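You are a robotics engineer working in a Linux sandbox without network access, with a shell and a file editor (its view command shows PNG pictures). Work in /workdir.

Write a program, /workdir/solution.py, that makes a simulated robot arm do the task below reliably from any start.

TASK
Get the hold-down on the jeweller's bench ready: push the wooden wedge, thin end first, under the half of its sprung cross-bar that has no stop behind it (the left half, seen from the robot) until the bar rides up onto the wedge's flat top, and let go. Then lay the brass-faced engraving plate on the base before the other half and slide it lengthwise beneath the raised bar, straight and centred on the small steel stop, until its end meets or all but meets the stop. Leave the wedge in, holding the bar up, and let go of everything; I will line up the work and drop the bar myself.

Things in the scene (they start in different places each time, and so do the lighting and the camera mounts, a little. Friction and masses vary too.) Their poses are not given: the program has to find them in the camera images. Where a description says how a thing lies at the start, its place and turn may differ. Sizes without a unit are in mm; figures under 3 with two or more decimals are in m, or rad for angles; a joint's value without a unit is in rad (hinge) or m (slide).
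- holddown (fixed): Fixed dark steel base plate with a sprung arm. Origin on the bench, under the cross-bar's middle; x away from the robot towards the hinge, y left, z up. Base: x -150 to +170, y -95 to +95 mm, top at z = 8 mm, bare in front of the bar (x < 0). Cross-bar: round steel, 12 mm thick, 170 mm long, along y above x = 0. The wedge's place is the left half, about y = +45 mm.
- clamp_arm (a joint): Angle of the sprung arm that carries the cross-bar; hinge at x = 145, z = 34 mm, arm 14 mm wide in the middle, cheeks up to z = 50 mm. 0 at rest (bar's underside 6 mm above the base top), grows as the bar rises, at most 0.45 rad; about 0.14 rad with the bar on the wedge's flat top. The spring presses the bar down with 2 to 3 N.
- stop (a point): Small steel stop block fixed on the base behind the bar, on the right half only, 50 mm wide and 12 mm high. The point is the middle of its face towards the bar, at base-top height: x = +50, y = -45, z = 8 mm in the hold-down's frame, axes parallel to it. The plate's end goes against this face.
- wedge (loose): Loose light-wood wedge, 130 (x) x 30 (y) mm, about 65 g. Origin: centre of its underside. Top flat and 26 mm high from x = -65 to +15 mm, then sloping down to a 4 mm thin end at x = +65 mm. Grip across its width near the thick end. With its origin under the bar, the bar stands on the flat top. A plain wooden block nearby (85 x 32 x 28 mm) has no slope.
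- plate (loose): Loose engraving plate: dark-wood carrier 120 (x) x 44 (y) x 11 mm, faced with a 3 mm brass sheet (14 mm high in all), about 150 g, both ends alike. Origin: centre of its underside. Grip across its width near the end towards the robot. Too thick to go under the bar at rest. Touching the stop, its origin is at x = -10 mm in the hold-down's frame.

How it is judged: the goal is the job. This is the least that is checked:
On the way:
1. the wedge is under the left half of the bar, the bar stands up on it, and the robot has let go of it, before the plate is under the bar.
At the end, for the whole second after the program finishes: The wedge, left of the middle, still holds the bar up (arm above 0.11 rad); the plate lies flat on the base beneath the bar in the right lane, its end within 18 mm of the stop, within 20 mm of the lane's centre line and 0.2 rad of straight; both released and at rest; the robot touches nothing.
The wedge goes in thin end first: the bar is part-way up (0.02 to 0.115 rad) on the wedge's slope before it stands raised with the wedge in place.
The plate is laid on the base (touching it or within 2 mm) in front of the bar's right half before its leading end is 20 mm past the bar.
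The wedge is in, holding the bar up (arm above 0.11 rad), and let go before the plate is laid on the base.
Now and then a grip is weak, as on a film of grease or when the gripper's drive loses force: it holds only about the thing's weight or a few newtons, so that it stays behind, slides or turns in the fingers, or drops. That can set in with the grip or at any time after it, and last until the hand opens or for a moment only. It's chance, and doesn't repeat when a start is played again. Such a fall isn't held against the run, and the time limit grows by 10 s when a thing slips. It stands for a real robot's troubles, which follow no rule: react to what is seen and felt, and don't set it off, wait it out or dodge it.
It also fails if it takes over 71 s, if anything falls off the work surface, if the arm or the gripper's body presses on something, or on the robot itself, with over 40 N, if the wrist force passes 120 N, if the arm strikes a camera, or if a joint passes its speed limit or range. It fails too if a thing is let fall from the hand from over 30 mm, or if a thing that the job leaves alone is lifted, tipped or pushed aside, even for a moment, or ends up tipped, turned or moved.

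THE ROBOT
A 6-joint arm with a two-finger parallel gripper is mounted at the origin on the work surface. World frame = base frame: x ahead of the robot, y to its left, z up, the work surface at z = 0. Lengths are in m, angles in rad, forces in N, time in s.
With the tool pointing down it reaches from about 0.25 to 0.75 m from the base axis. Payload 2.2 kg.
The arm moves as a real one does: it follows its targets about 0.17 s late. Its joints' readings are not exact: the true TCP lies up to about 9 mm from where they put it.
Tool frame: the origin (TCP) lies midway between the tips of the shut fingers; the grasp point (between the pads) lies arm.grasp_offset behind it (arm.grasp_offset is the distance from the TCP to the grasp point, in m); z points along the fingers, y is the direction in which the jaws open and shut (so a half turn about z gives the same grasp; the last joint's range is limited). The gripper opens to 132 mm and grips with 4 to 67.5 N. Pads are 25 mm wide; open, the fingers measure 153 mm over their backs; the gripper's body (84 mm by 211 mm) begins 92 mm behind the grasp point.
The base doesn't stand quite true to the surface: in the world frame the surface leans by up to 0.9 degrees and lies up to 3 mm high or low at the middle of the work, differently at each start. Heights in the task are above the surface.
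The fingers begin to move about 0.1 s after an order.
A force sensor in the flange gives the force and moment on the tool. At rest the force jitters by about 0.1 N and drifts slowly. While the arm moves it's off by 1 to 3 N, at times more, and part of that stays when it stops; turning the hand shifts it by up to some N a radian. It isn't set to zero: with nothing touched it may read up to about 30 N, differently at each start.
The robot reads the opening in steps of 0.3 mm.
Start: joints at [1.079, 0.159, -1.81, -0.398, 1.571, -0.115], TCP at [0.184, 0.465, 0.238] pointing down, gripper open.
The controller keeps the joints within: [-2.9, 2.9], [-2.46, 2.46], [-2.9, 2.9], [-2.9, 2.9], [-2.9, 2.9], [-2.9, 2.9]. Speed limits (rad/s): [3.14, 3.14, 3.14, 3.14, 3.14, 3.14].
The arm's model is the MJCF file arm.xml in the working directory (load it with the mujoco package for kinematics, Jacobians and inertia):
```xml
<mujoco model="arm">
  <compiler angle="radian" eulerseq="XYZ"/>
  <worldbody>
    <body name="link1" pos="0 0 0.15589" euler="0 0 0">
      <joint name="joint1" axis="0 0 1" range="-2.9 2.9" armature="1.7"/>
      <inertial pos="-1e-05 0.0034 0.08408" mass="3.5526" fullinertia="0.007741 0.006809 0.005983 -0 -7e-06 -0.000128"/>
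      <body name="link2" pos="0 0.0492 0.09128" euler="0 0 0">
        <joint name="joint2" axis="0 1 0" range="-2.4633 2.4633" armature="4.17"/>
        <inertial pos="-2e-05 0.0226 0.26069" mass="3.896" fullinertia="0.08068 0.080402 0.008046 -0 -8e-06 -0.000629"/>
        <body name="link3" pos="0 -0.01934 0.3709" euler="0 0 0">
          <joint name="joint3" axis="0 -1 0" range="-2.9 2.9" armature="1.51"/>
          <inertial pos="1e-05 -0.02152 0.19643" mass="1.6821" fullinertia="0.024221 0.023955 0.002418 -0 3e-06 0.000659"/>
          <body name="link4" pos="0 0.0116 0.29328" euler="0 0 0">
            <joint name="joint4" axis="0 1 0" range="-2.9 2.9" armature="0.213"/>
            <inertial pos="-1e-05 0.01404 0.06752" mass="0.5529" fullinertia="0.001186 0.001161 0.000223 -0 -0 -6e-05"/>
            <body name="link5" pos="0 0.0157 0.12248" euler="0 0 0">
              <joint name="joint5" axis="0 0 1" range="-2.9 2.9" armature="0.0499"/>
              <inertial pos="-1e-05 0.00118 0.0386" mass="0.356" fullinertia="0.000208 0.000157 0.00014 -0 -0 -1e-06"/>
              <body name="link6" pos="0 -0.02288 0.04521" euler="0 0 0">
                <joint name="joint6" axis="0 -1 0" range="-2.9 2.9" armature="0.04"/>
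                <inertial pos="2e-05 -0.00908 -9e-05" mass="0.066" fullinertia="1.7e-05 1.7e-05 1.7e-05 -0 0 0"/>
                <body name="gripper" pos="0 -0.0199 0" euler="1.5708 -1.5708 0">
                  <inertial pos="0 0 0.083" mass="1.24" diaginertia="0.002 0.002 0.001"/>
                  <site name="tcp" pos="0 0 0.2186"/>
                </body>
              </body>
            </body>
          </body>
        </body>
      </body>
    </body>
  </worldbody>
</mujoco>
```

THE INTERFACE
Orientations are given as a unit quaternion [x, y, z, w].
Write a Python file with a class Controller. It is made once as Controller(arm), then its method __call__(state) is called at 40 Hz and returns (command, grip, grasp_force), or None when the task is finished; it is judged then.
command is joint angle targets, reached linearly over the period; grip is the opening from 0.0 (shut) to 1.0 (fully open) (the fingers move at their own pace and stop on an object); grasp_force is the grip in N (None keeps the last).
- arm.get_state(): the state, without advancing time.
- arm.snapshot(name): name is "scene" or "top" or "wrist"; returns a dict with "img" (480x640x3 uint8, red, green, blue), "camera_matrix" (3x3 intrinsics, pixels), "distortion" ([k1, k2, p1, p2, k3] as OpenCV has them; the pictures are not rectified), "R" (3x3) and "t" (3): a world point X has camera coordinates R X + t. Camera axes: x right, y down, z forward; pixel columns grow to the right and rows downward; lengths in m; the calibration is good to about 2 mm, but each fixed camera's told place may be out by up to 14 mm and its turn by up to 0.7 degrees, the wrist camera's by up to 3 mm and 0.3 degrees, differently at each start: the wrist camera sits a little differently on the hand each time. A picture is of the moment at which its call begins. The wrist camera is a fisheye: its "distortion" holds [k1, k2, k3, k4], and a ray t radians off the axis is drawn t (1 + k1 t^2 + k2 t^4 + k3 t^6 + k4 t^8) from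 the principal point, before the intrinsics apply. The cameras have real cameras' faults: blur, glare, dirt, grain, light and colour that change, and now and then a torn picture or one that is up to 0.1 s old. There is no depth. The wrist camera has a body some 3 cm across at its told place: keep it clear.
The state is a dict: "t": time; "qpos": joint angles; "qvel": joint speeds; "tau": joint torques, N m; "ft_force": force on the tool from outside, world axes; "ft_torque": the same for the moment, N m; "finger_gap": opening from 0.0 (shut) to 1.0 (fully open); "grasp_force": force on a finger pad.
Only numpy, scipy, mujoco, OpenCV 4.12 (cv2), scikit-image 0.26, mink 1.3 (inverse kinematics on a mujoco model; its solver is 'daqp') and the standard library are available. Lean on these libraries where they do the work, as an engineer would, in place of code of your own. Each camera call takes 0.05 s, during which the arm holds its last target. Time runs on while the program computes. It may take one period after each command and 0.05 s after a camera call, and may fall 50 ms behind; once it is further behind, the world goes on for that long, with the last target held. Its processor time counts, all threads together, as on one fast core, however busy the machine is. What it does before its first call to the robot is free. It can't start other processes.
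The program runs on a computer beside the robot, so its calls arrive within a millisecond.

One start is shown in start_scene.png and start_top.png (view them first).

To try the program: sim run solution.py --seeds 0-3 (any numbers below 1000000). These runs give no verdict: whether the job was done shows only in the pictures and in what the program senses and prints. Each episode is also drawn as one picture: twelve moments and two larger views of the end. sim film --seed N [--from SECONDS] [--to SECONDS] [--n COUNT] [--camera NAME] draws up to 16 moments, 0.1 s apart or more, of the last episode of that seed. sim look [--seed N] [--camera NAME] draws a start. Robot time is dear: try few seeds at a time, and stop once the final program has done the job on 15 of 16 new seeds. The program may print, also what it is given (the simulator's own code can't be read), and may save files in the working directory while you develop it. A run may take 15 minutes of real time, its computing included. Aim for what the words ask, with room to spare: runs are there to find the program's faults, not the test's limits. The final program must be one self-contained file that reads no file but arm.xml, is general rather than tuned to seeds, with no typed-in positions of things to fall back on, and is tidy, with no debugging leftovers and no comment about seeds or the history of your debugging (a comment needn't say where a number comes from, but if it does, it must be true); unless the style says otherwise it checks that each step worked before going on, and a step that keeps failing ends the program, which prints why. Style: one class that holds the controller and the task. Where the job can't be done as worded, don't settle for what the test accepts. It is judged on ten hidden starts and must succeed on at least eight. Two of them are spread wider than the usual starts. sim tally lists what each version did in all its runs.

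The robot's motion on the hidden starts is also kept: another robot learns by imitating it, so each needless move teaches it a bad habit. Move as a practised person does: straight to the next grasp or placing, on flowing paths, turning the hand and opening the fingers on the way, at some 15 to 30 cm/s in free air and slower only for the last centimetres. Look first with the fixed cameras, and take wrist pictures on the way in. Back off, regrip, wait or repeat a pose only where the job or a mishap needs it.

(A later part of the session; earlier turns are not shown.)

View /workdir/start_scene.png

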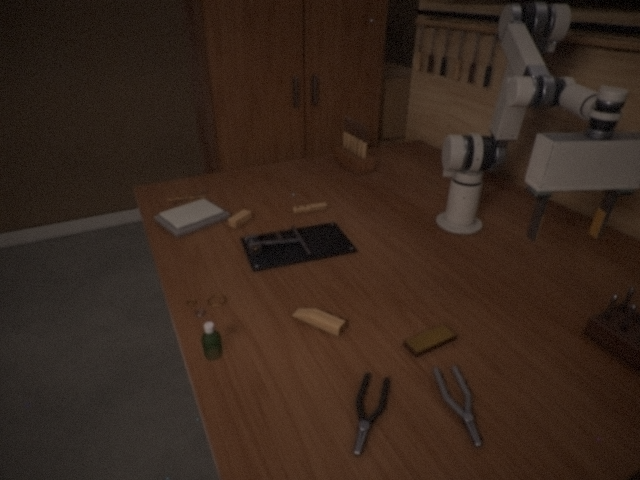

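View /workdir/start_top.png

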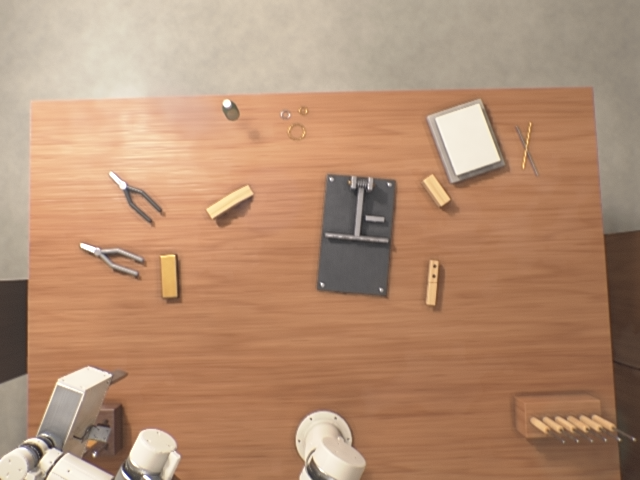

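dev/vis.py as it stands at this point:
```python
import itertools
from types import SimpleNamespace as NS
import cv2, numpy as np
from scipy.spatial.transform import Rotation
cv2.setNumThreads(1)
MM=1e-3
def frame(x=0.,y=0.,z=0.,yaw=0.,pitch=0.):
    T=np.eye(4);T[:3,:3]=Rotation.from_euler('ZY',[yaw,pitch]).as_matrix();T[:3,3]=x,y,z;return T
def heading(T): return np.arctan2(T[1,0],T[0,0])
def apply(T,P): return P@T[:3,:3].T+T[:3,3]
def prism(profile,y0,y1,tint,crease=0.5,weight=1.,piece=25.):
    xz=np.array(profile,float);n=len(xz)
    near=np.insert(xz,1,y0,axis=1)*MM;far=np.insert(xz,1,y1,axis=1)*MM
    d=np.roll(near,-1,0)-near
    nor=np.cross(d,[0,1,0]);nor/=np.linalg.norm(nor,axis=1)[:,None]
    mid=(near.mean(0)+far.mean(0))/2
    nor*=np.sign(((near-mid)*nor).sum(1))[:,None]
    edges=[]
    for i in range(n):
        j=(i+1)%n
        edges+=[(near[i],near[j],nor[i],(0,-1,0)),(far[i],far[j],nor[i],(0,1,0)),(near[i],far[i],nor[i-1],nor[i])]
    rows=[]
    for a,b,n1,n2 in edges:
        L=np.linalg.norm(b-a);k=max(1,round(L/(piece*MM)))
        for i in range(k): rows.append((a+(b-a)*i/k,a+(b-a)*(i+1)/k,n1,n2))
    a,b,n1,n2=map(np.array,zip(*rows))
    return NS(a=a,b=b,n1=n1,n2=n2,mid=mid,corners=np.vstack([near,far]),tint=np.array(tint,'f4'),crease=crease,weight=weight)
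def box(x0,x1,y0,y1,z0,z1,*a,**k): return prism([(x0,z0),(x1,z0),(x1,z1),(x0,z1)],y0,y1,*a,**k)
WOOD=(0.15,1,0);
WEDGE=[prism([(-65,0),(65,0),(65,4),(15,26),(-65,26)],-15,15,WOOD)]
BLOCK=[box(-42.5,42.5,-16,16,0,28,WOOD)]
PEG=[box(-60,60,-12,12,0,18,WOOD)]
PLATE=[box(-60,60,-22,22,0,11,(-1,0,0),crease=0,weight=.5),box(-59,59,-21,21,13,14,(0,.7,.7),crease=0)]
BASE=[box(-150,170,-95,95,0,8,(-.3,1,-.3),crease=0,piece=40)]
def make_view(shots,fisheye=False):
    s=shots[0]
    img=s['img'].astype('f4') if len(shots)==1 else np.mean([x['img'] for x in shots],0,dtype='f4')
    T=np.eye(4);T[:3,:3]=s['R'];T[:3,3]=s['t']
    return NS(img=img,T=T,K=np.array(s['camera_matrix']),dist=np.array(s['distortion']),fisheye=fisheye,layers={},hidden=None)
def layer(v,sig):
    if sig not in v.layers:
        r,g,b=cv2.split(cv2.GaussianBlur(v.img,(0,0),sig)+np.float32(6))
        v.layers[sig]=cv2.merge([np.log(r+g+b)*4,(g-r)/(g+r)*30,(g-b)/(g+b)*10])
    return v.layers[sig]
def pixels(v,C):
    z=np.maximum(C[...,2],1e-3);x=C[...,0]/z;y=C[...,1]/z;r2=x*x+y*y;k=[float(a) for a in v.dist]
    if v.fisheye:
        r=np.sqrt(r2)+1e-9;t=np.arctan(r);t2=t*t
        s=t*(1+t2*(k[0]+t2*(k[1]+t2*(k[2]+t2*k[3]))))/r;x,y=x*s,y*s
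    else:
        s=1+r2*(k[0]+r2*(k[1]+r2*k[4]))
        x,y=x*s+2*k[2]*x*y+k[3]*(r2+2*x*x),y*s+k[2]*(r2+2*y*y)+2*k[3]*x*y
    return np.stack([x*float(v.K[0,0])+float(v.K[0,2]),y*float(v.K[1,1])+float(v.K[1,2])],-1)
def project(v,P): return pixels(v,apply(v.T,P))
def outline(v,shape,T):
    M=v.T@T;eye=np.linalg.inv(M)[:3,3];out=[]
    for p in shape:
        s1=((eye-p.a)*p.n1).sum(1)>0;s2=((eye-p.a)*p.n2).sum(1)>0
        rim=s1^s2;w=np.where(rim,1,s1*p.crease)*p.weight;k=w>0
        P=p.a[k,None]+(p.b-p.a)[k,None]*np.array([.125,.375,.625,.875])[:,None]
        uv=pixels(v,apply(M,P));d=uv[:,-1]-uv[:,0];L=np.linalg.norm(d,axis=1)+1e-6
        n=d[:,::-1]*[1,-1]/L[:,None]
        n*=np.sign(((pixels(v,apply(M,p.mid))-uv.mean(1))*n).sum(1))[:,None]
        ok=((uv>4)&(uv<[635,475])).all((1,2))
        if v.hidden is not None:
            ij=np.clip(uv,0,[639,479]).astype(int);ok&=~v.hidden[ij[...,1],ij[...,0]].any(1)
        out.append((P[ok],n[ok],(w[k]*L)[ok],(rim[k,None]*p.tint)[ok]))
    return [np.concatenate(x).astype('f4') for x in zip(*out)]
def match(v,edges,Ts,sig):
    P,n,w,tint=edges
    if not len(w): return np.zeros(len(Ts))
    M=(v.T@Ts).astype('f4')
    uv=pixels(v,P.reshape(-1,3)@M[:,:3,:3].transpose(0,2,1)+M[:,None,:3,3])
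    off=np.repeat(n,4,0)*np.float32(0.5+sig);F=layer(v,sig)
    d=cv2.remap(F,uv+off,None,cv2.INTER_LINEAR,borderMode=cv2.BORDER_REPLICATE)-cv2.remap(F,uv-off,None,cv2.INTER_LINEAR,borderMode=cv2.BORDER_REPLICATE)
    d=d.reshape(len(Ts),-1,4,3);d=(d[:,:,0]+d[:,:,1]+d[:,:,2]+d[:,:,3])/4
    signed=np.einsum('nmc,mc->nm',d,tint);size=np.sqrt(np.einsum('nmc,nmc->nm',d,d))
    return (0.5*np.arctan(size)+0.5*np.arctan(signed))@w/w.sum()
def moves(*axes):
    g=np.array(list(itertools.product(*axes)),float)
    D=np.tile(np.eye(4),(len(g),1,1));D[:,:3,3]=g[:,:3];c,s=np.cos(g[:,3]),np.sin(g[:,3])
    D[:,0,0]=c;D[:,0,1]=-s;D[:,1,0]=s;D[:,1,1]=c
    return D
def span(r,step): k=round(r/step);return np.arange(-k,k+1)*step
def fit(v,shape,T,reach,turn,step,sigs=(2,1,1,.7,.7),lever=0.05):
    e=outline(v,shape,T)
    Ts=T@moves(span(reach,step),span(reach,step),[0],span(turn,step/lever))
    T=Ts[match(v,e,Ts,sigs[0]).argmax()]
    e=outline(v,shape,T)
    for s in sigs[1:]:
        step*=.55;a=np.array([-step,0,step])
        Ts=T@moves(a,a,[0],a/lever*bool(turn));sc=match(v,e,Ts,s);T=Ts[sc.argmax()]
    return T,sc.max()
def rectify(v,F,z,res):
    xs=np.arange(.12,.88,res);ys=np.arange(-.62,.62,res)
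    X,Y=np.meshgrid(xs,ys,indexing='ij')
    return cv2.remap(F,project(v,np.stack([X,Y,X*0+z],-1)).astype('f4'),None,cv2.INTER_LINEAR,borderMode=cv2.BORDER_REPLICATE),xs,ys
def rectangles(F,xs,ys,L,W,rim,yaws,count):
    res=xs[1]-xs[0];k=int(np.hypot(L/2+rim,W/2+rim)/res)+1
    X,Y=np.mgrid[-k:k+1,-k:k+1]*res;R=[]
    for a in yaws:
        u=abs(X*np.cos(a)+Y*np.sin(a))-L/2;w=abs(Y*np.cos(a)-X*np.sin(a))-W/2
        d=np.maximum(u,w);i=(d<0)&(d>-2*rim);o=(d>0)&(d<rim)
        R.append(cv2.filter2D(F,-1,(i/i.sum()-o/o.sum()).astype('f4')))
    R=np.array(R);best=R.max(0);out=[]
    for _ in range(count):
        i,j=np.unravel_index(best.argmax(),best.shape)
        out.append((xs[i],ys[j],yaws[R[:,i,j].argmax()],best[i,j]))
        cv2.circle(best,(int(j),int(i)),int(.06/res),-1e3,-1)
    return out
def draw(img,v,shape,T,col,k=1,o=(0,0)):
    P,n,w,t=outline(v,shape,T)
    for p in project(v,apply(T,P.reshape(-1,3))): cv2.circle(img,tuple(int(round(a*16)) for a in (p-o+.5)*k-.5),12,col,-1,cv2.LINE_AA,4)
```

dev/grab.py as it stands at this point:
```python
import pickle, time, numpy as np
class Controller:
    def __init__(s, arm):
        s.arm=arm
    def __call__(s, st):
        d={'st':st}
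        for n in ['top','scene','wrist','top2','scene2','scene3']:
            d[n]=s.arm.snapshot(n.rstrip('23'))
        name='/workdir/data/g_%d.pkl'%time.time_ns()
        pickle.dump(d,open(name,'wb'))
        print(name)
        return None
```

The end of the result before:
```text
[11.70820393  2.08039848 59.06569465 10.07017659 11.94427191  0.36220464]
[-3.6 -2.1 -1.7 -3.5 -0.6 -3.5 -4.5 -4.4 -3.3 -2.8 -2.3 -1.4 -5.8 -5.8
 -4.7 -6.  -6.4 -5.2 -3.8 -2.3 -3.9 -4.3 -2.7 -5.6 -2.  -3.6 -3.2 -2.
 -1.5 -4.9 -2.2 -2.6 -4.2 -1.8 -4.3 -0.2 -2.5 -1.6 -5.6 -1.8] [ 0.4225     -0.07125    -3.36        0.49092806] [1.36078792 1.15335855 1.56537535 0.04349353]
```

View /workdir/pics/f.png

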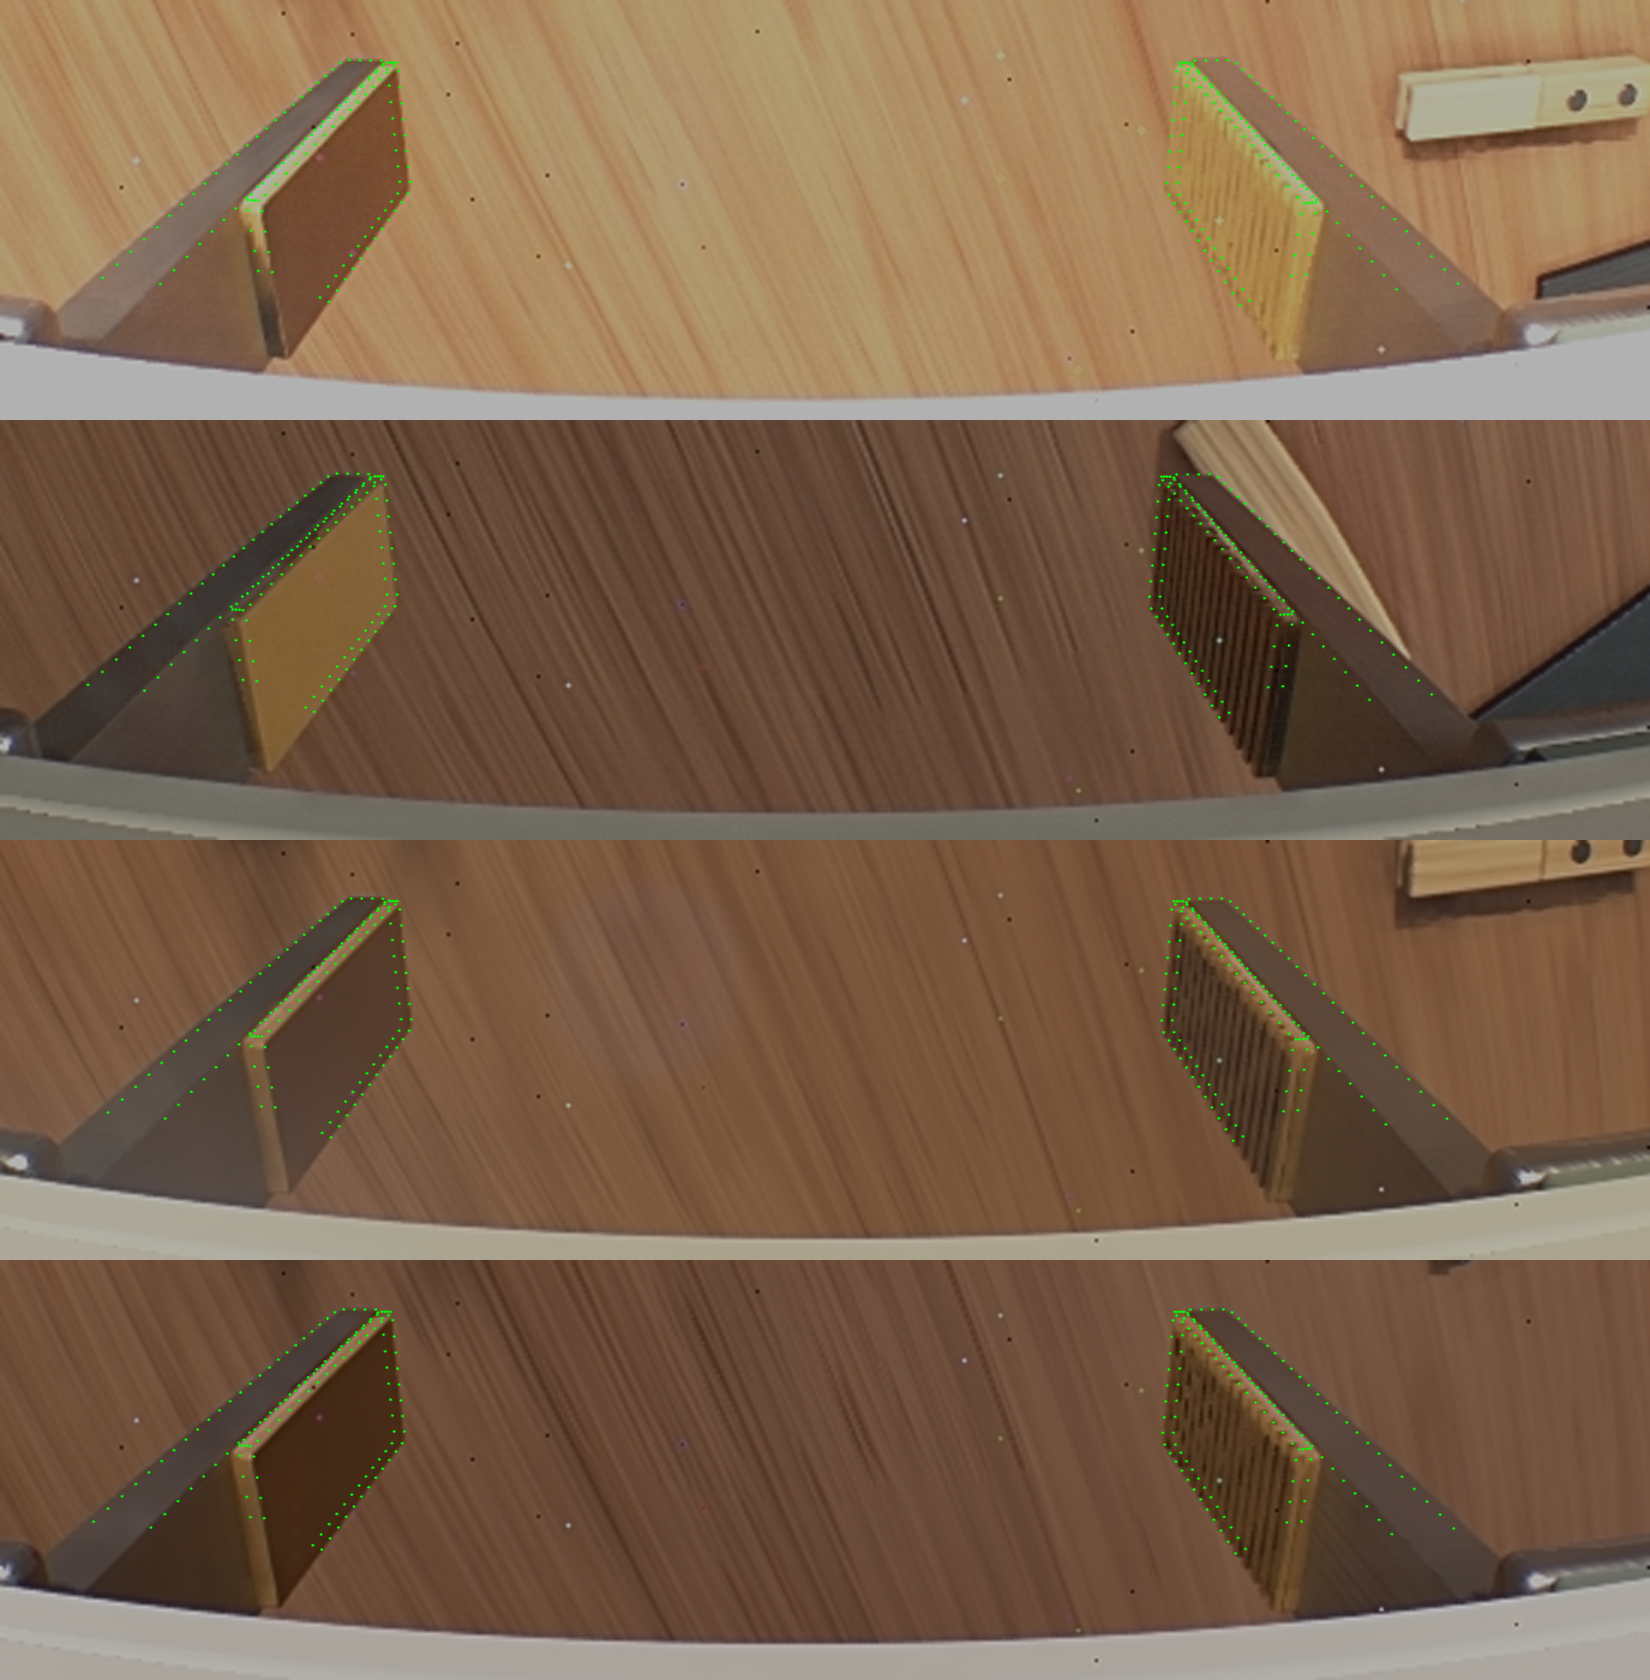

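```bash
cd /workdir; cat > solution.py <<'E'
"""Prop the hold-down's bar up on the wedge, then slide the engraving plate in to the stop."""
import itertools
from types import SimpleNamespace

import cv2
import mink
import mujoco
import numpy as np
from scipy.spatial.transform import Rotation

MM = 1e-3
PERIOD = 0.025
LAG = 0.17
FULL_OPENING = 132 * MM
BASE_TOP = 8 * MM
WRIST_RANGE = 2.87
SHOULDER_OFFSET = 0.0572
SPEED, TURN_RATE, RAMP = 0.28, 1.7, 0.4
GRIP_FORCE = 35.0
ATTEMPTS = 4
X, Y, Z, YAW, PITCH = range(5)


def frame(x=0.0, y=0.0, z=0.0, yaw=0.0, pitch=0.0):
    pose = np.eye(4)
    pose[:3, :3] = Rotation.from_euler("ZY", [yaw, pitch]).as_matrix()
    pose[:3, 3] = x, y, z
    return pose


def coordinates(pose):
    return np.array([*pose[:3, 3], np.arctan2(pose[1, 0], pose[0, 0]), -np.arcsin(pose[2, 0])])


def apply(pose, points):
    return points @ pose[:3, :3].T + pose[:3, 3]


def wrap(angle):
    return (angle + np.pi) % (2 * np.pi) - np.pi


def progress(t, duration):
    ramp = min(RAMP, duration / 2)

    def area(u):
        if u < ramp:
            u = max(u, 0.0)
            return (u - ramp / np.pi * np.sin(np.pi * u / ramp)) / 2
        return u - ramp / 2
    return (area(t) - area(t - duration + ramp)) / (duration - ramp)


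def prism(profile, y0, y1, tint, crease=0.0, weight=1.0, piece=25):
    near, far = (np.insert(np.array(profile, float), 1, y, axis=1) * MM for y in (y0, y1))
    centre = (near + far).mean(0) / 2
    normals = np.cross(np.roll(near, -1, 0) - near, [0, 1, 0])
    normals *= np.sign(((near - centre) * normals).sum(1))[:, None]
    pieces = []
    for i in range(len(near)):
        for a, b, faces in ((near[i - 1], near[i], (normals[i - 1], (0, -1, 0))),
                            (far[i - 1], far[i], (normals[i - 1], (0, 1, 0))),
                            (near[i], far[i], (normals[i - 1], normals[i]))):
            count = max(1, round(np.linalg.norm(b - a) / (piece * MM)))
            points = a + (b - a) * (np.arange(4 * count)[:, None] + 0.5) / (4 * count)
            pieces += [(four, faces) for four in points.reshape(count, 4, 3)]
    points, faces = map(np.array, zip(*pieces))
    return SimpleNamespace(points=points, faces=faces, centre=centre, tint=np.array(tint),
                           crease=crease, weight=weight)


def box(x0, x1, y0, y1, z0, z1, tint=(0, 0, 0), **options):
    return prism([(x0, z0), (x1, z0), (x1, z1), (x0, z1)], y0, y1, tint, **options)


def cross_bar(height):
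    turn = np.arange(12) * np.pi / 6
    return prism(np.c_[6 * np.cos(turn), height + 6 * np.sin(turn)], -85, 85, (1, 0, 0), weight=0.6)


WOOD = (0.15, 1, 0)
BASE = [box(-150, 170, -95, 95, 0, 8, (-0.3, 1, -0.3), piece=35)]
STOP = box(50, 62, -70, -20, 8, 20, (1, 0, 0), weight=0.6)
BAR_DOWN, BAR_UP = cross_bar(20), cross_bar(40)
WEDGE = SimpleNamespace(
    name="wedge", length=130 * MM, width=30 * MM, height=26 * MM,
    grip_x=-40 * MM, grip_z=10 * MM, lane=45 * MM, laid_x=-80 * MM, home_x=3 * MM, bar=BAR_DOWN,
    shape=[prism([(-65, 0), (65, 0), (65, 4), (15, 26), (-65, 26)], -15, 15, WOOD, crease=0.5)])
PLATE = SimpleNamespace(
    name="plate", length=120 * MM, width=44 * MM, height=14 * MM,
    grip_x=-36 * MM, grip_z=3 * MM, lane=-45 * MM, laid_x=-78 * MM, home_x=-10 * MM, bar=BAR_UP,
    shape=[box(-60, 60, -22, 22, 0, 11, (-1, 0, 0), weight=0.5),
           box(-59, 59, -21, 21, 13, 14, (0, 0.7, 0.7))])


def make_view(shots, fisheye=False):
    shot = shots[0]
    pose = np.eye(4)
    pose[:3, :3], pose[:3, 3] = shot["R"], shot["t"]
    image = sum(s["img"].astype(np.float32) for s in shots) / len(shots)
    return SimpleNamespace(image=image, pose=pose, matrix=np.asarray(shot["camera_matrix"]).tolist(),
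                           distortion=np.asarray(shot["distortion"]).tolist(), fisheye=fisheye,
                           layers={}, hidden=np.zeros(image.shape[:2], np.uint8))


def colours(view, blur):
    if blur not in view.layers:
        r, g, b = cv2.split(cv2.GaussianBlur(view.image, (0, 0), blur) + np.float32(6))
        view.layers[blur] = cv2.merge([4 * np.log(r + g + b), 30 * (g - r) / (g + r), 10 * (g - b) / (g + b)])
    return view.layers[blur]


def pixels(view, points):
    depth = np.maximum(points[..., 2], MM)
    x, y = points[..., 0] / depth, points[..., 1] / depth
    r2, k = x * x + y * y, view.distortion
    if view.fisheye:
        r = np.sqrt(r2) + 1e-9
        t = np.arctan(r)
        t2 = t * t
        gain = t * (1 + t2 * (k[0] + t2 * (k[1] + t2 * (k[2] + t2 * k[3])))) / r
        x, y = x * gain, y * gain
    else:
        gain = 1 + r2 * (k[0] + r2 * (k[1] + r2 * k[4]))
        x, y = (x * gain + 2 * k[2] * x * y + k[3] * (r2 + 2 * x * x),
                y * gain + 2 * k[3] * x * y + k[2] * (r2 + 2 * y * y))
    (fx, _, cx), (_, fy, cy), _ = view.matrix
    return np.stack([fx * x + cx, fy * y + cy], -1)


def sample(layer, places):
    return cv2.remap(layer, places.astype(np.float32), None, cv2.INTER_LINEAR, borderMode=cv2.BORDER_REPLICATE)


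def masked(view, shape, pose):
    hidden = view.hidden.copy()
    for part in shape:
        hull = cv2.convexHull(pixels(view, apply(view.pose @ pose, part.points.reshape(-1, 3))).astype(np.int32))
        cv2.fillConvexPoly(hidden, hull, 1)
        cv2.polylines(hidden, [hull], True, 1, 13)
    return SimpleNamespace(**{**vars(view), "hidden": hidden})


def outline(view, shape, pose):
    to_camera = view.pose @ pose
    eye = np.linalg.inv(to_camera)[:3, 3]
    found = []
    for part in shape:
        facing = ((eye - part.points[:, :1]) * part.faces).sum(2) > 0
        rim = facing[:, 0] ^ facing[:, 1]
        uv = pixels(view, apply(to_camera, part.points))
        along = uv[:, -1] - uv[:, 0]
        length = np.linalg.norm(along, axis=1) + 1e-6
        inward = along[:, ::-1] * [1, -1] / length[:, None]
        to_centre = pixels(view, apply(to_camera, part.centre)) - uv.mean(1)
        inward *= np.sign((to_centre * inward).sum(1))[:, None]
        weight = np.where(rim, 1, facing[:, 0] * part.crease) * part.weight * length
        inside = np.clip(uv, 4, np.array(view.hidden.shape[::-1]) - 5)
        covered = view.hidden[inside[..., 1].astype(int), inside[..., 0].astype(int)].any(1)
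        seen = (weight > 0) & (inside == uv).all((1, 2)) & ~covered
        found.append((part.points[seen], inward[seen], weight[seen], (rim[:, None] * part.tint)[seen]))
    return [np.concatenate(column).astype(np.float32) for column in zip(*found)]


def match(view, edges, poses, blur):
    points, inward, weight, tint = edges
    if len(weight) < 4:
        return np.zeros(len(poses))
    to_camera = (view.pose @ poses).astype(np.float32)
    uv = pixels(view, points.reshape(-1, 3) @ to_camera[:, :3, :3].transpose(0, 2, 1) + to_camera[:, None, :3, 3])
    across, layer = np.repeat(inward, 4, 0) * (0.5 + blur), colours(view, blur)
    contrast = sample(layer, uv + across) - sample(layer, uv - across)
    contrast = sum(contrast[:, i::4] for i in range(4)) / 4
    strength = np.sqrt(np.einsum("nmc,nmc->nm", contrast, contrast))
    likeness = np.einsum("nmc,mc->nm", contrast, tint)
    return (np.arctan(strength) + np.arctan(likeness)) @ weight / (2 * weight.sum())


def fit(view, shape, pose, freedoms, blurs):
    axes = np.array([axis for axis, _ in freedoms], float)
    counts = [count for _, count in freedoms]
    for stage, blur in enumerate(blurs):
        if stage < 2:
            edges = outline(view, shape, pose)
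        steps = np.array(list(itertools.product(*(range(-n, n + 1) for n in counts))))
        twists = steps[np.argsort(abs(steps).sum(1), kind="stable")] @ axes
        moves = np.tile(np.eye(4), (len(twists), 1, 1))
        moves[:, :3, :3], moves[:, :3, 3] = Rotation.from_rotvec(twists[:, 3:]).as_matrix(), twists[:, :3]
        poses = pose @ moves
        scores = match(view, edges, poses, blur)
        pose = poses[scores.argmax()]
        axes, counts = axes * 0.6, [1] * len(counts)
    return pose, scores.max()


def fit_flat(view, shape, pose, reach, turn, step, lever=0.05):
    freedoms = [((step, 0, 0, 0, 0, 0), round(reach / step)), ((0, step, 0, 0, 0, 0), round(reach / step))]
    if turn:
        freedoms.append(((0, 0, 0, 0, 0, step / lever), round(turn * lever / step)))
    if not view.fisheye:
        return fit(view, shape, pose, freedoms, (1.5, 1, 1, 0.7, 0.7))
    eye = np.linalg.inv(view.pose @ pose)[:3, 3]
    freedoms.append(((*(3 * step * eye / np.linalg.norm(eye)), 0, 0, 0), 0))
    return fit(view, shape, pose, freedoms, (2.5, 2.5, 1, 1, 1, 1, 1, 1))


def rectangles(layer, grid, length, width, yaws, count):
    cell, rim = grid[1, 0, 0] - grid[0, 0, 0], 12 * MM
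    half = int(np.hypot(length / 2 + rim, width / 2 + rim) / cell) + 1
    x, y = np.mgrid[-half:half + 1, -half:half + 1] * cell
    responses = []
    for yaw in yaws:
        c, s = np.cos(yaw), np.sin(yaw)
        depth = np.minimum(length / 2 - abs(c * x + s * y), width / 2 - abs(c * y - s * x))
        inner, outer = (depth > 0) & (depth < 2 * rim), (depth < 0) & (depth > -rim)
        responses.append(cv2.filter2D(layer, -1, inner / inner.sum() - outer / outer.sum()))
    responses = np.array(responses)
    best, poses = responses.max(0), []
    for _ in range(count):
        i, j = np.unravel_index(best.argmax(), best.shape)
        poses.append(frame(*grid[i, j, :2], 0, yaws[responses[:, i, j].argmax()]))
        cv2.circle(best, (int(j), int(i)), int(0.05 / cell), float(best.min()), -1)
    return poses


class Controller:
    DOWN = np.diag([1.0, -1.0, -1.0, 1.0])

    def __init__(self, arm):
        cv2.setNumThreads(1)
        self.arm = arm
        model = mujoco.MjModel.from_xml_path("arm.xml")
        self.measured, self.commanded = mink.Configuration(model), mink.Configuration(model)
        self.ik_task = mink.FrameTask("tcp", "site", position_cost=1.0, orientation_cost=0.3)
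        self.ik_limits = [mink.ConfigurationLimit(model)]
        self.opening, self.squeeze = FULL_OPENING, GRIP_FORCE
        self.anchor, self.moves = None, []
        self.poses = {}
        self.task = self.job()

    def __call__(self, state):
        self.sense(state)
        try:
            next(self.task)
        except StopIteration:
            return None
        except RuntimeError as reason:
            print(f"Stopped: {reason}")
            return None
        return self.joint_targets(), self.opening / FULL_OPENING, self.squeeze

    def sense(self, state):
        self.now = state["t"]
        self.measured.update(np.array(state["qpos"]))
        self.hand = self.measured.get_transform_frame_to_world("tcp", "site").as_matrix() @ self.DOWN
        self.force = np.array(state["ft_force"])
        self.torque = np.array(state["ft_torque"])
        self.gap = state["finger_gap"] * FULL_OPENING
        self.pad_force = state["grasp_force"]
        if self.anchor is None:
            self.anchor = coordinates(self.hand)
            self.commanded.update(np.array(state["qpos"]))

    def note(self, *a):
        pass

    # Motion

    def reference(self, t):
        return self.anchor + sum(step * progress(t - start, duration) for step, start, duration in self.moves)

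    def goal(self):
        return self.anchor + sum(step for step, _, _ in self.moves)

    def arrival(self):
        return max([start + duration for _, start, duration in self.moves], default=-np.inf) + LAG

    def move(self, target, axes, duration, delay=0.0):
        step = np.zeros(5)
        step[axes] = (target - self.goal())[axes]
        self.moves.append((step, self.now + delay, duration))

    def halt(self):
        self.anchor, self.moves = self.reference(self.now), []

    @staticmethod
    def neutral_yaw(place):
        return np.arctan2(place[Y], place[X]) - np.arcsin(SHOULDER_OFFSET / np.hypot(place[X], place[Y]))

    def hand_target(self, pose):
        target = coordinates(pose)
        neutral = self.neutral_yaw(target)
        target[YAW] = neutral + wrap(target[YAW] - neutral)
        return target

    def travel_time(self, target):
        step = target - self.goal()
        return RAMP + max(np.linalg.norm(step[:3]) / SPEED, abs(step[YAW]) / TURN_RATE, 0.1)

    def joint_targets(self):
        target = self.reference(self.now + PERIOD)
        neutral = self.neutral_yaw(target)
        target[YAW] = np.clip(target[YAW], neutral - WRIST_RANGE, neutral + WRIST_RANGE)
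        self.ik_task.set_target(mink.SE3.from_matrix(frame(*target) @ self.DOWN))
        for _ in range(2):
            speed = mink.solve_ik(self.commanded, [self.ik_task], PERIOD, "daqp", damping=1e-8, limits=self.ik_limits)
            self.commanded.integrate_inplace(speed, PERIOD)
        return self.commanded.q

    def until(self, t):
        while self.now < t:
            yield

    # Seeing

    def survey(self):
        top, scene = (make_view([self.arm.snapshot(name) for _ in range(2)]) for name in ("top", "scene"))
        grid = np.stack(np.meshgrid(np.arange(0.12, 0.88, 4 * MM), np.arange(-0.62, 0.62, 4 * MM), [15 * MM],
                                    indexing="ij"), -1)[:, :, 0]
        plan = sample(colours(top, 1), pixels(top, apply(top.pose, grid)))
        rough, = rectangles(plan[..., 1] - plan[..., 0], grid, 0.32, 0.19, np.arange(-0.8, 0.81, 0.06), 1)
        base, score = fit_flat(top, BASE, rough @ frame(-10 * MM), 12 * MM, 0.06, 3 * MM, lever=0.15)
        if score < 0.6:
            raise RuntimeError("the hold-down is not in sight")
        scene.pose = scene.pose @ fit_flat(scene, BASE, base, 55 * MM, 0, 5 * MM)[0] @ np.linalg.inv(base)
        self.poses["holddown"] = base
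        local = apply(np.linalg.inv(base), grid)
        on_base = (abs(local[..., 0] - 10 * MM) < 168 * MM) & (abs(local[..., 1]) < 103 * MM)
        for thing, flips, layer in ((WEDGE, (0, np.pi), plan[..., 1]), (PLATE, (0,), plan[..., 1] / 2 + plan[..., 2])):
            bench = cv2.medianBlur(np.clip(12 * layer + 160, 0, 255).astype(np.uint8), 41) / 12 - 160 / 12
            layer = np.where(on_base, 0, np.arctan((layer - bench) / 1.5))
            found = []
            for rough in rectangles(layer, grid, thing.length, thing.width, np.arange(18) * np.pi / 18, 8):
                for flip in flips:
                    pose, above = fit_flat(top, thing.shape, rough @ frame(yaw=flip), 12 * MM, 0.12, 4 * MM)
                    _, aside = fit_flat(scene, thing.shape, pose, 9 * MM, 0, 3 * MM)
                    found.append((above + aside, pose))
            found.sort(key=lambda entry: -entry[0])
            self.note("survey", thing.name, [round(float(s), 2) for s, _ in found[:4]], coordinates(found[0][1]))
            self.poses[thing.name] = found[0][1]
        self.now = self.arm.get_state()["t"]

    def wrist_view(self):
        view = make_view([self.arm.snapshot("wrist")], fisheye=True)
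        inner = self.gap / 2 / MM
        hand = [box(-13, 13, side * inner, side * (inner + 11), 0, 105, piece=60) for side in (-1, 1)]
        view = masked(view, hand[:1], self.hand)
        view = masked(view, hand[1:], self.hand)
        columns = np.arange(640)
        view.hidden |= np.arange(480)[:, None] > 368 - 45 * ((columns - 320) / 320) ** 2
        self.now = self.arm.get_state()["t"]
        return view

    # The job

    def job(self):
        self.survey()
        for thing in (WEDGE, PLATE):
            yield from self.pick(thing)
            yield from self.carry(thing)
            yield from self.lay(thing)
            yield from self.slide(thing)
            yield from self.release(thing)
        yield from self.until(self.arrival())

    def pick(self, thing):
        pose = self.poses[thing.name]
        if thing is PLATE and pose[0, 0] < 0:
            pose = pose @ frame(yaw=np.pi)
        grip = frame(thing.grip_x, 0, thing.grip_z)
        target = self.hand_target(pose @ grip)
        target[Z] = pose[2, 3] + 0.085
        delay = 0.3 if self.hand[2, 3] < 0.06 else 0.0
        duration = self.travel_time(target)
        self.move(target, [X, Y, YAW, PITCH], duration, delay)
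        self.move(target, [Z], duration + delay)
        end = self.now + delay + duration
        yield from self.until(self.now + delay + 0.2)
        self.opening = thing.width + 22 * MM
        yield from self.until(end - 0.05)
        rough, fixes = pose, []
        for i in range(4):
            view = self.wrist_view()
            pose, score = fit_flat(view, thing.shape, pose, 32 * MM if i == 0 else 9 * MM, 0.08, 4 * MM if i == 0 else 3 * MM)
            self.note("fix", thing.name, score, coordinates(pose), view, thing.shape, pose)
            fixes.append(coordinates(pose))
            target = self.hand_target(pose @ grip)
            self.move(target, [X, Y, YAW], 0.5 if i == 0 else 0.3)
            if i == 0:
                self.move(target + [0, 0, 0.006, 0, 0], [Z], 1.0)
            yield from self.until(self.now + 0.22)
        shift = pose[:3, 3] - rough[:3, 3]
        if thing is WEDGE:
            for name in self.poses:
                self.poses[name][:3, 3] += shift
        self.poses[thing.name] = pose
        yield from self.until(self.arrival() + 0.1)
        view = self.wrist_view()
        pose, score = fit_flat(view, thing.shape, pose, 3 * MM, 0.08, 3 * MM)
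        self.note("still", thing.name, score, coordinates(pose), view, thing.shape, pose)
        zero = self.force[2]
        while self.force[2] - zero < 3:
            self.anchor[Z] -= 0.012 * PERIOD
            yield
        self.note("touch", (coordinates(self.hand)[Z] - pose[2, 3]) / MM)
        target[Z] = self.hand[2, 3] + thing.grip_z
        self.move(target, [Z], 0.3)
        yield from self.until(self.arrival())
        self.opening = 0.0
        while self.pad_force < 0.7 * GRIP_FORCE:
            yield
        self.held = np.linalg.inv(self.hand) @ pose
        self.held[1, 3] = 0

    def lane_target(self, thing, x, height=0.0):
        return self.hand_target(self.poses["holddown"] @ frame(x, thing.lane, BASE_TOP + height) @ frame(*-self.held[:3, 3]))

    def look_held(self, thing, reach):
        view = self.wrist_view()
        at = self.hand @ self.held
        pose, score = fit_flat(view, thing.shape, at, 3 * MM, 0.08, 3 * MM)
        self.note("held", thing.name, score, coordinates(np.linalg.inv(at) @ pose), view, thing.shape, pose)
        if reach:
            shape = BASE + [STOP, thing.bar]
            pose, score = fit_flat(masked(view, thing.shape, pose), shape, self.poses["holddown"], reach, 0.02, 3 * MM, 0.1)
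            self.note("base", score, coordinates(pose), view, shape, pose)
            self.poses["holddown"] = pose

    def carry(self, thing):
        target = self.lane_target(thing, thing.laid_x, 0.05)
        duration = self.travel_time(target)
        self.move(target, [Z], 0.6)
        self.move(target, [X, Y, YAW], duration, 0.3)
        end = self.now + 0.3 + duration
        yield from self.until(self.now + 0.6)
        self.look_held(thing, 0)
        yield from self.until(end - 0.05)

    def lay(self, thing):
        for i in range(3):
            self.look_held(thing, 18 * MM if i == 0 else 6 * MM)
            target = self.lane_target(thing, thing.laid_x, 7 * MM)
            self.move(target, [X, Y, YAW, Z], 0.8 if i == 0 else 0.3)
            yield from self.until(self.now + 0.22)
        yield from self.until(self.arrival())
        self.zero = self.force.copy()
        while self.force[2] - self.zero[2] < 3:
            self.anchor[Z] -= 0.012 * PERIOD
            yield
        self.note("laid", (self.hand[2, 3] - self.lane_target(thing, thing.laid_x)[Z]) / MM)

    def slide(self, thing):
        self.move(self.lane_target(thing, thing.home_x - 4 * MM * (thing is PLATE)), [X, Y], 1.5)
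        while self.now < self.arrival():
            self.anchor[Z] += np.clip(0.0008 * (self.force[2] - self.zero[2] - 3), -0.01, 0.02) * PERIOD
            yield
        self.look_held(thing, 6 * MM)
        if thing is PLATE:
            ahead = self.poses["holddown"][:3, 0]
            for _ in range(40):
                if (self.force - self.zero) @ ahead < -10:
                    break
                self.anchor[:3] += ahead * 0.01 * PERIOD
                yield
            self.note("stop", coordinates(np.linalg.inv(self.poses["holddown"]) @ self.hand @ self.held))

    def release(self, thing):
        self.opening = thing.width + 22 * MM
        while self.gap < thing.width + 6 * MM:
            yield
        self.move(self.goal() + [0, 0, 0.06, 0, 0], [Z], 0.6)
        pose = self.hand @ self.held
        yield from self.until(self.now + 0.35)
        view = self.wrist_view()
        pose, score = fit_flat(view, thing.shape, pose, 6 * MM, 0.08, 3 * MM)
        self.note("done", score, coordinates(np.linalg.inv(self.poses["holddown"]) @ pose), view, thing.shape, pose)
E
cat > dev/mk.py <<'E'
# builds dev/run.py = solution.py + logging wrapper
src=open('/workdir/solution.py').read()
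src+='''

import pickle, time
_Base=Controller
class _Arm:
    def __init__(s,arm,log): s.arm=arm;s.log=log;s.grasp_offset=arm.grasp_offset
    def get_state(s): return s.arm.get_state()
    def snapshot(s,n):
        st=s.arm.get_state();r=s.arm.snapshot(n);s.log['shots'].append((n,st,r));return r
class Controller(_Base):
    def __init__(s,arm):
        s.log=dict(shots=[],ticks=[],fits=[]);super().__init__(_Arm(arm,s.log))
        np.set_printoptions(precision=4,suppress=True,linewidth=200)
    def note(s,*a):
        if len(a)>3 and isinstance(a[-3],SimpleNamespace):
            s.log['fits'].append((a[0],len(s.log['shots'])-1,a[-2],a[-1].copy(),np.packbits(a[-3].hidden)));a=a[:-3]
        print('%.2f'%s.now,*[round(float(x),3) if isinstance(x,(float,np.floating)) else x for x in a])
    def __call__(s,st):
        t0=time.process_time()
        try: r=super().__call__(st)
        except Exception:
            import traceback;print(traceback.format_exc());r=None
        s.log['ticks'].append((st,r and (np.array(r[0]),r[1],r[2]),coordinates(s.hand),s.reference(s.now),time.process_time()-t0))
        if r is None or st['t']>60:
            n='/workdir/logs/%d.pkl'%time.time_ns();pickle.dump(s.log,open(n,'wb'));print('LOG',n);return None
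        return r
'''
import os
if os.path.exists('/workdir/dev/extra.py'): src+=open('/workdir/dev/extra.py').read()
open('/workdir/dev/run.py','w').write(src)
E
cat > dev/go.sh <<'E'
cd /workdir; mkdir -p logs; python dev/mk.py; sim run dev/run.py --seeds $1 > logs/out.txt 2>&1
awk '/^seed/{s=$2+0} /LOG/{printf "mv %s /workdir/logs/s%d.pkl\n",$2,s}' logs/out.txt | sh; grep -v LOG logs/out.txt
E
sh dev/go.sh 0,2
```

```text
seed 0: stopped at 22.07 s: the force at the wrist passed 120 N (22.07 s, 0.28 s of it while the program computed)
  peaks (forces smoothed over 0.04 s; joint_speed as a share of its limit): {'wrist_N': 120.91, 'joint_speed': 0.35}
  printed:
    0.00 survey wedge [1.61, 1.33, 1.22, 1.21] [ 0.6238  0.2847  0.     -0.9239 -0.    ]
    0.00 survey plate [1.44, 1.0, 0.99, 0.97] [ 0.5525 -0.1961  0.      3.0279 -0.    ]
    2.56 fix wedge 0.879 [ 0.6164  0.2786  0.0141 -0.8938 -0.    ]
    2.83 fix wedge 0.924 [ 0.6163  0.2787  0.012  -0.8966 -0.    ]
    3.11 fix wedge 0.87 [ 0.616   0.2787  0.0115 -0.8966 -0.    ]
    3.38 fix wedge 0.918 [ 0.6158  0.2786  0.0115 -0.8936 -0.    ]
    4.01 still wedge 0.894 [ 0.6156  0.2784  0.0115 -0.8925 -0.    ]
    5.81 touch -0.877
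    7.16 held wedge 0.699 [-0.0002  0.0003 -0.0014  0.0227  0.    ]
    8.08 held wedge 0.678 [ 0.006   0.0011 -0.0068  0.0157 -0.    ]
    8.08 base 0.841 [ 0.5512  0.0649  0.0053 -0.208  -0.    ]
    8.36 held wedge 0.75 [ 0.0019  0.0009 -0.0061  0.022   0.    ]
    8.36 base 0.868 [ 0.5512  0.0653  0.006  -0.2025 -0.    ]
    8.63 held wedge 0.789 [ 0.002   0.001  -0.0061  0.0196  0.    ]
    8.63 base 0.893 [ 0.551   0.0652  0.0057 -0.2025 -0.    ]
    9.63 laid 3.008
    11.36 held wedge 0.822 [ 0.001   0.0001  0.0009  0.0185 -0.    ]
    11.36 base 0.633 [ 0.5457  0.0658  0.0066 -0.2002 -0.    ]
    11.93 done 0.81 [ 0.01    0.0457  0.0117  0.0135 -0.0013]
    13.78 fix plate 0.783 [ 0.546  -0.204   0.0108 -0.1204 -0.    ]
    14.06 fix plate 0.862 [ 0.5475 -0.2043 -0.002  -0.1077 -0.    ]
    14.33 fix plate 0.837 [ 0.5471 -0.2038 -0.002  -0.1141 -0.    ]
    14.61 fix plate 0.815 [ 0.5467 -0.2039 -0.0019 -0.1141 -0.    ]
    15.23 still plate 0.841 [ 0.5466 -0.2037 -0.0014 -0.1152 -0.    ]
    16.61 touch 6.648
    17.96 held plate 0.849 [ 0.0001 -0.0007  0.0004  0.0019  0.    ]
    18.98 held plate 0.707 [-0.0001 -0.0003  0.      0.0041  0.    ]
    18.98 base 0.574 [ 0.5497  0.0651  0.0083 -0.2    -0.    ]
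    19.26 held plate 0.751 [ 0.     -0.0007  0.0002  0.011  -0.    ]
    19.26 base 0.638 [ 0.5502  0.0649  0.0078 -0.1999 -0.    ]
    19.53 held plate 0.769 [-0.0002 -0.0003 -0.0003  0.0041  0.    ]
    19.53 base 0.701 [ 0.5499  0.0646  0.0075 -0.2034 -0.    ]
    21.38 laid -7.527
seed 2: ran (25.03 s, 0.18 s of it while the program computed)
  peaks (forces smoothed over 0.04 s; joint_speed as a share of its limit): {'wrist_N': 52.24, 'joint_speed': 0.49}
  printed:
    0.00 survey wedge [1.78, 1.64, 1.35, 1.19] [ 0.4678 -0.1911  0.      0.737  -0.    ]
    0.00 survey plate [1.4, 1.19, 1.1, 0.9] [ 0.5773  0.1947  0.      2.3819 -0.    ]
    3.46 fix wedge 1.06 [ 0.4594 -0.2005  0.002   0.7235 -0.    ]
    3.73 fix wedge 1.115 [ 0.4593 -0.2005  0.0011  0.7329 -0.    ]
    4.01 fix wedge 1.103 [ 0.4591 -0.2005  0.0015  0.7357 -0.    ]
    4.28 fix wedge 1.019 [ 0.459  -0.2003  0.0001  0.7346 -0.    ]
    4.91 still wedge 1.064 [ 0.4588 -0.2004  0.0013  0.7346 -0.    ]
    6.53 touch -0.719
    7.88 held wedge 1.041 [ 0.0006 -0.0007  0.0001 -0.0196 -0.    ]
    8.93 held wedge 0.846 [-0.0007 -0.0006 -0.001  -0.0123 -0.    ]
    8.93 base 1.018 [ 0.5677 -0.0198  0.0019 -0.1691 -0.    ]
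    9.21 held wedge 0.847 [-0.0003 -0.0007 -0.001  -0.0177  0.    ]
    9.21 base 1.082 [ 0.5673 -0.0199  0.0013 -0.1716 -0.    ]
    9.48 held wedge 0.867 [-0.0002 -0.0007 -0.0007 -0.0179 -0.    ]
    9.48 base 1.07 [ 0.5673 -0.02    0.0011 -0.1734 -0.    ]
    10.46 laid 3.183
    12.18 held wedge 0.835 [-0.0001 -0.0007 -0.0007 -0.0194 -0.    ]
    12.18 base 0.825 [ 0.5634 -0.0191  0.002  -0.1774 -0.    ]
    12.76 done 0.429 [ 0.0076  0.0496  0.0105 -0.0148 -0.0011]
    14.11 fix plate 0.768 [ 0.5684  0.1922 -0.005  -0.7493 -0.    ]
    14.38 fix plate 0.802 [ 0.5687  0.1919 -0.0043 -0.7581 -0.    ]
    14.66 fix plate 0.771 [ 0.5686  0.1916 -0.0026 -0.755  -0.    ]
    14.93 fix plate 0.739 [ 0.5683  0.1916 -0.0022 -0.7581 -0.    ]
    15.56 still plate 0.68 [ 0.5679  0.1915 -0.0024 -0.7538 -0.    ]
    15.71 touch 8.886
    17.08 held plate 0.772 [ 0.0021 -0.0004  0.0041 -0.0036  0.    ]
    18.13 held plate 0.6 [-0.0003 -0.0002 -0.0007 -0.0005  0.    ]
    18.13 base 0.792 [ 0.5666 -0.0209  0.002  -0.1761 -0.    ]
    18.41 held plate 0.697 [-0.0003 -0.0003 -0.0007  0.0002  0.    ]
    18.41 base 0.805 [ 0.5666 -0.0207  0.0024 -0.1728 -0.    ]
    18.68 held plate 0.658 [-0.0003 -0.0003 -0.0007  0.0002  0.    ]
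    18.68 base 0.751 [ 0.5665 -0.0206  0.0019 -0.1721 -0.    ]
    20.61 laid -7.997
    22.33 held plate 0.516 [ 0.0001 -0.0001 -0.0002 -0.0033 -0.    ]
    22.33 base 0.708 [ 0.5668 -0.0204  0.0028 -0.1698 -0.    ]
    22.78 stop [-0.0121 -0.0453 -0.0005  0.001   0.0015]
    23.38 done 0.531 [-0.0118 -0.0454 -0.0011 -0.0022  0.0021]
seed 0 drawn, picture: /workdir/pics/film_42_0.png
seed 2 drawn, picture: /workdir/pics/film_42_2.png
2 run
```

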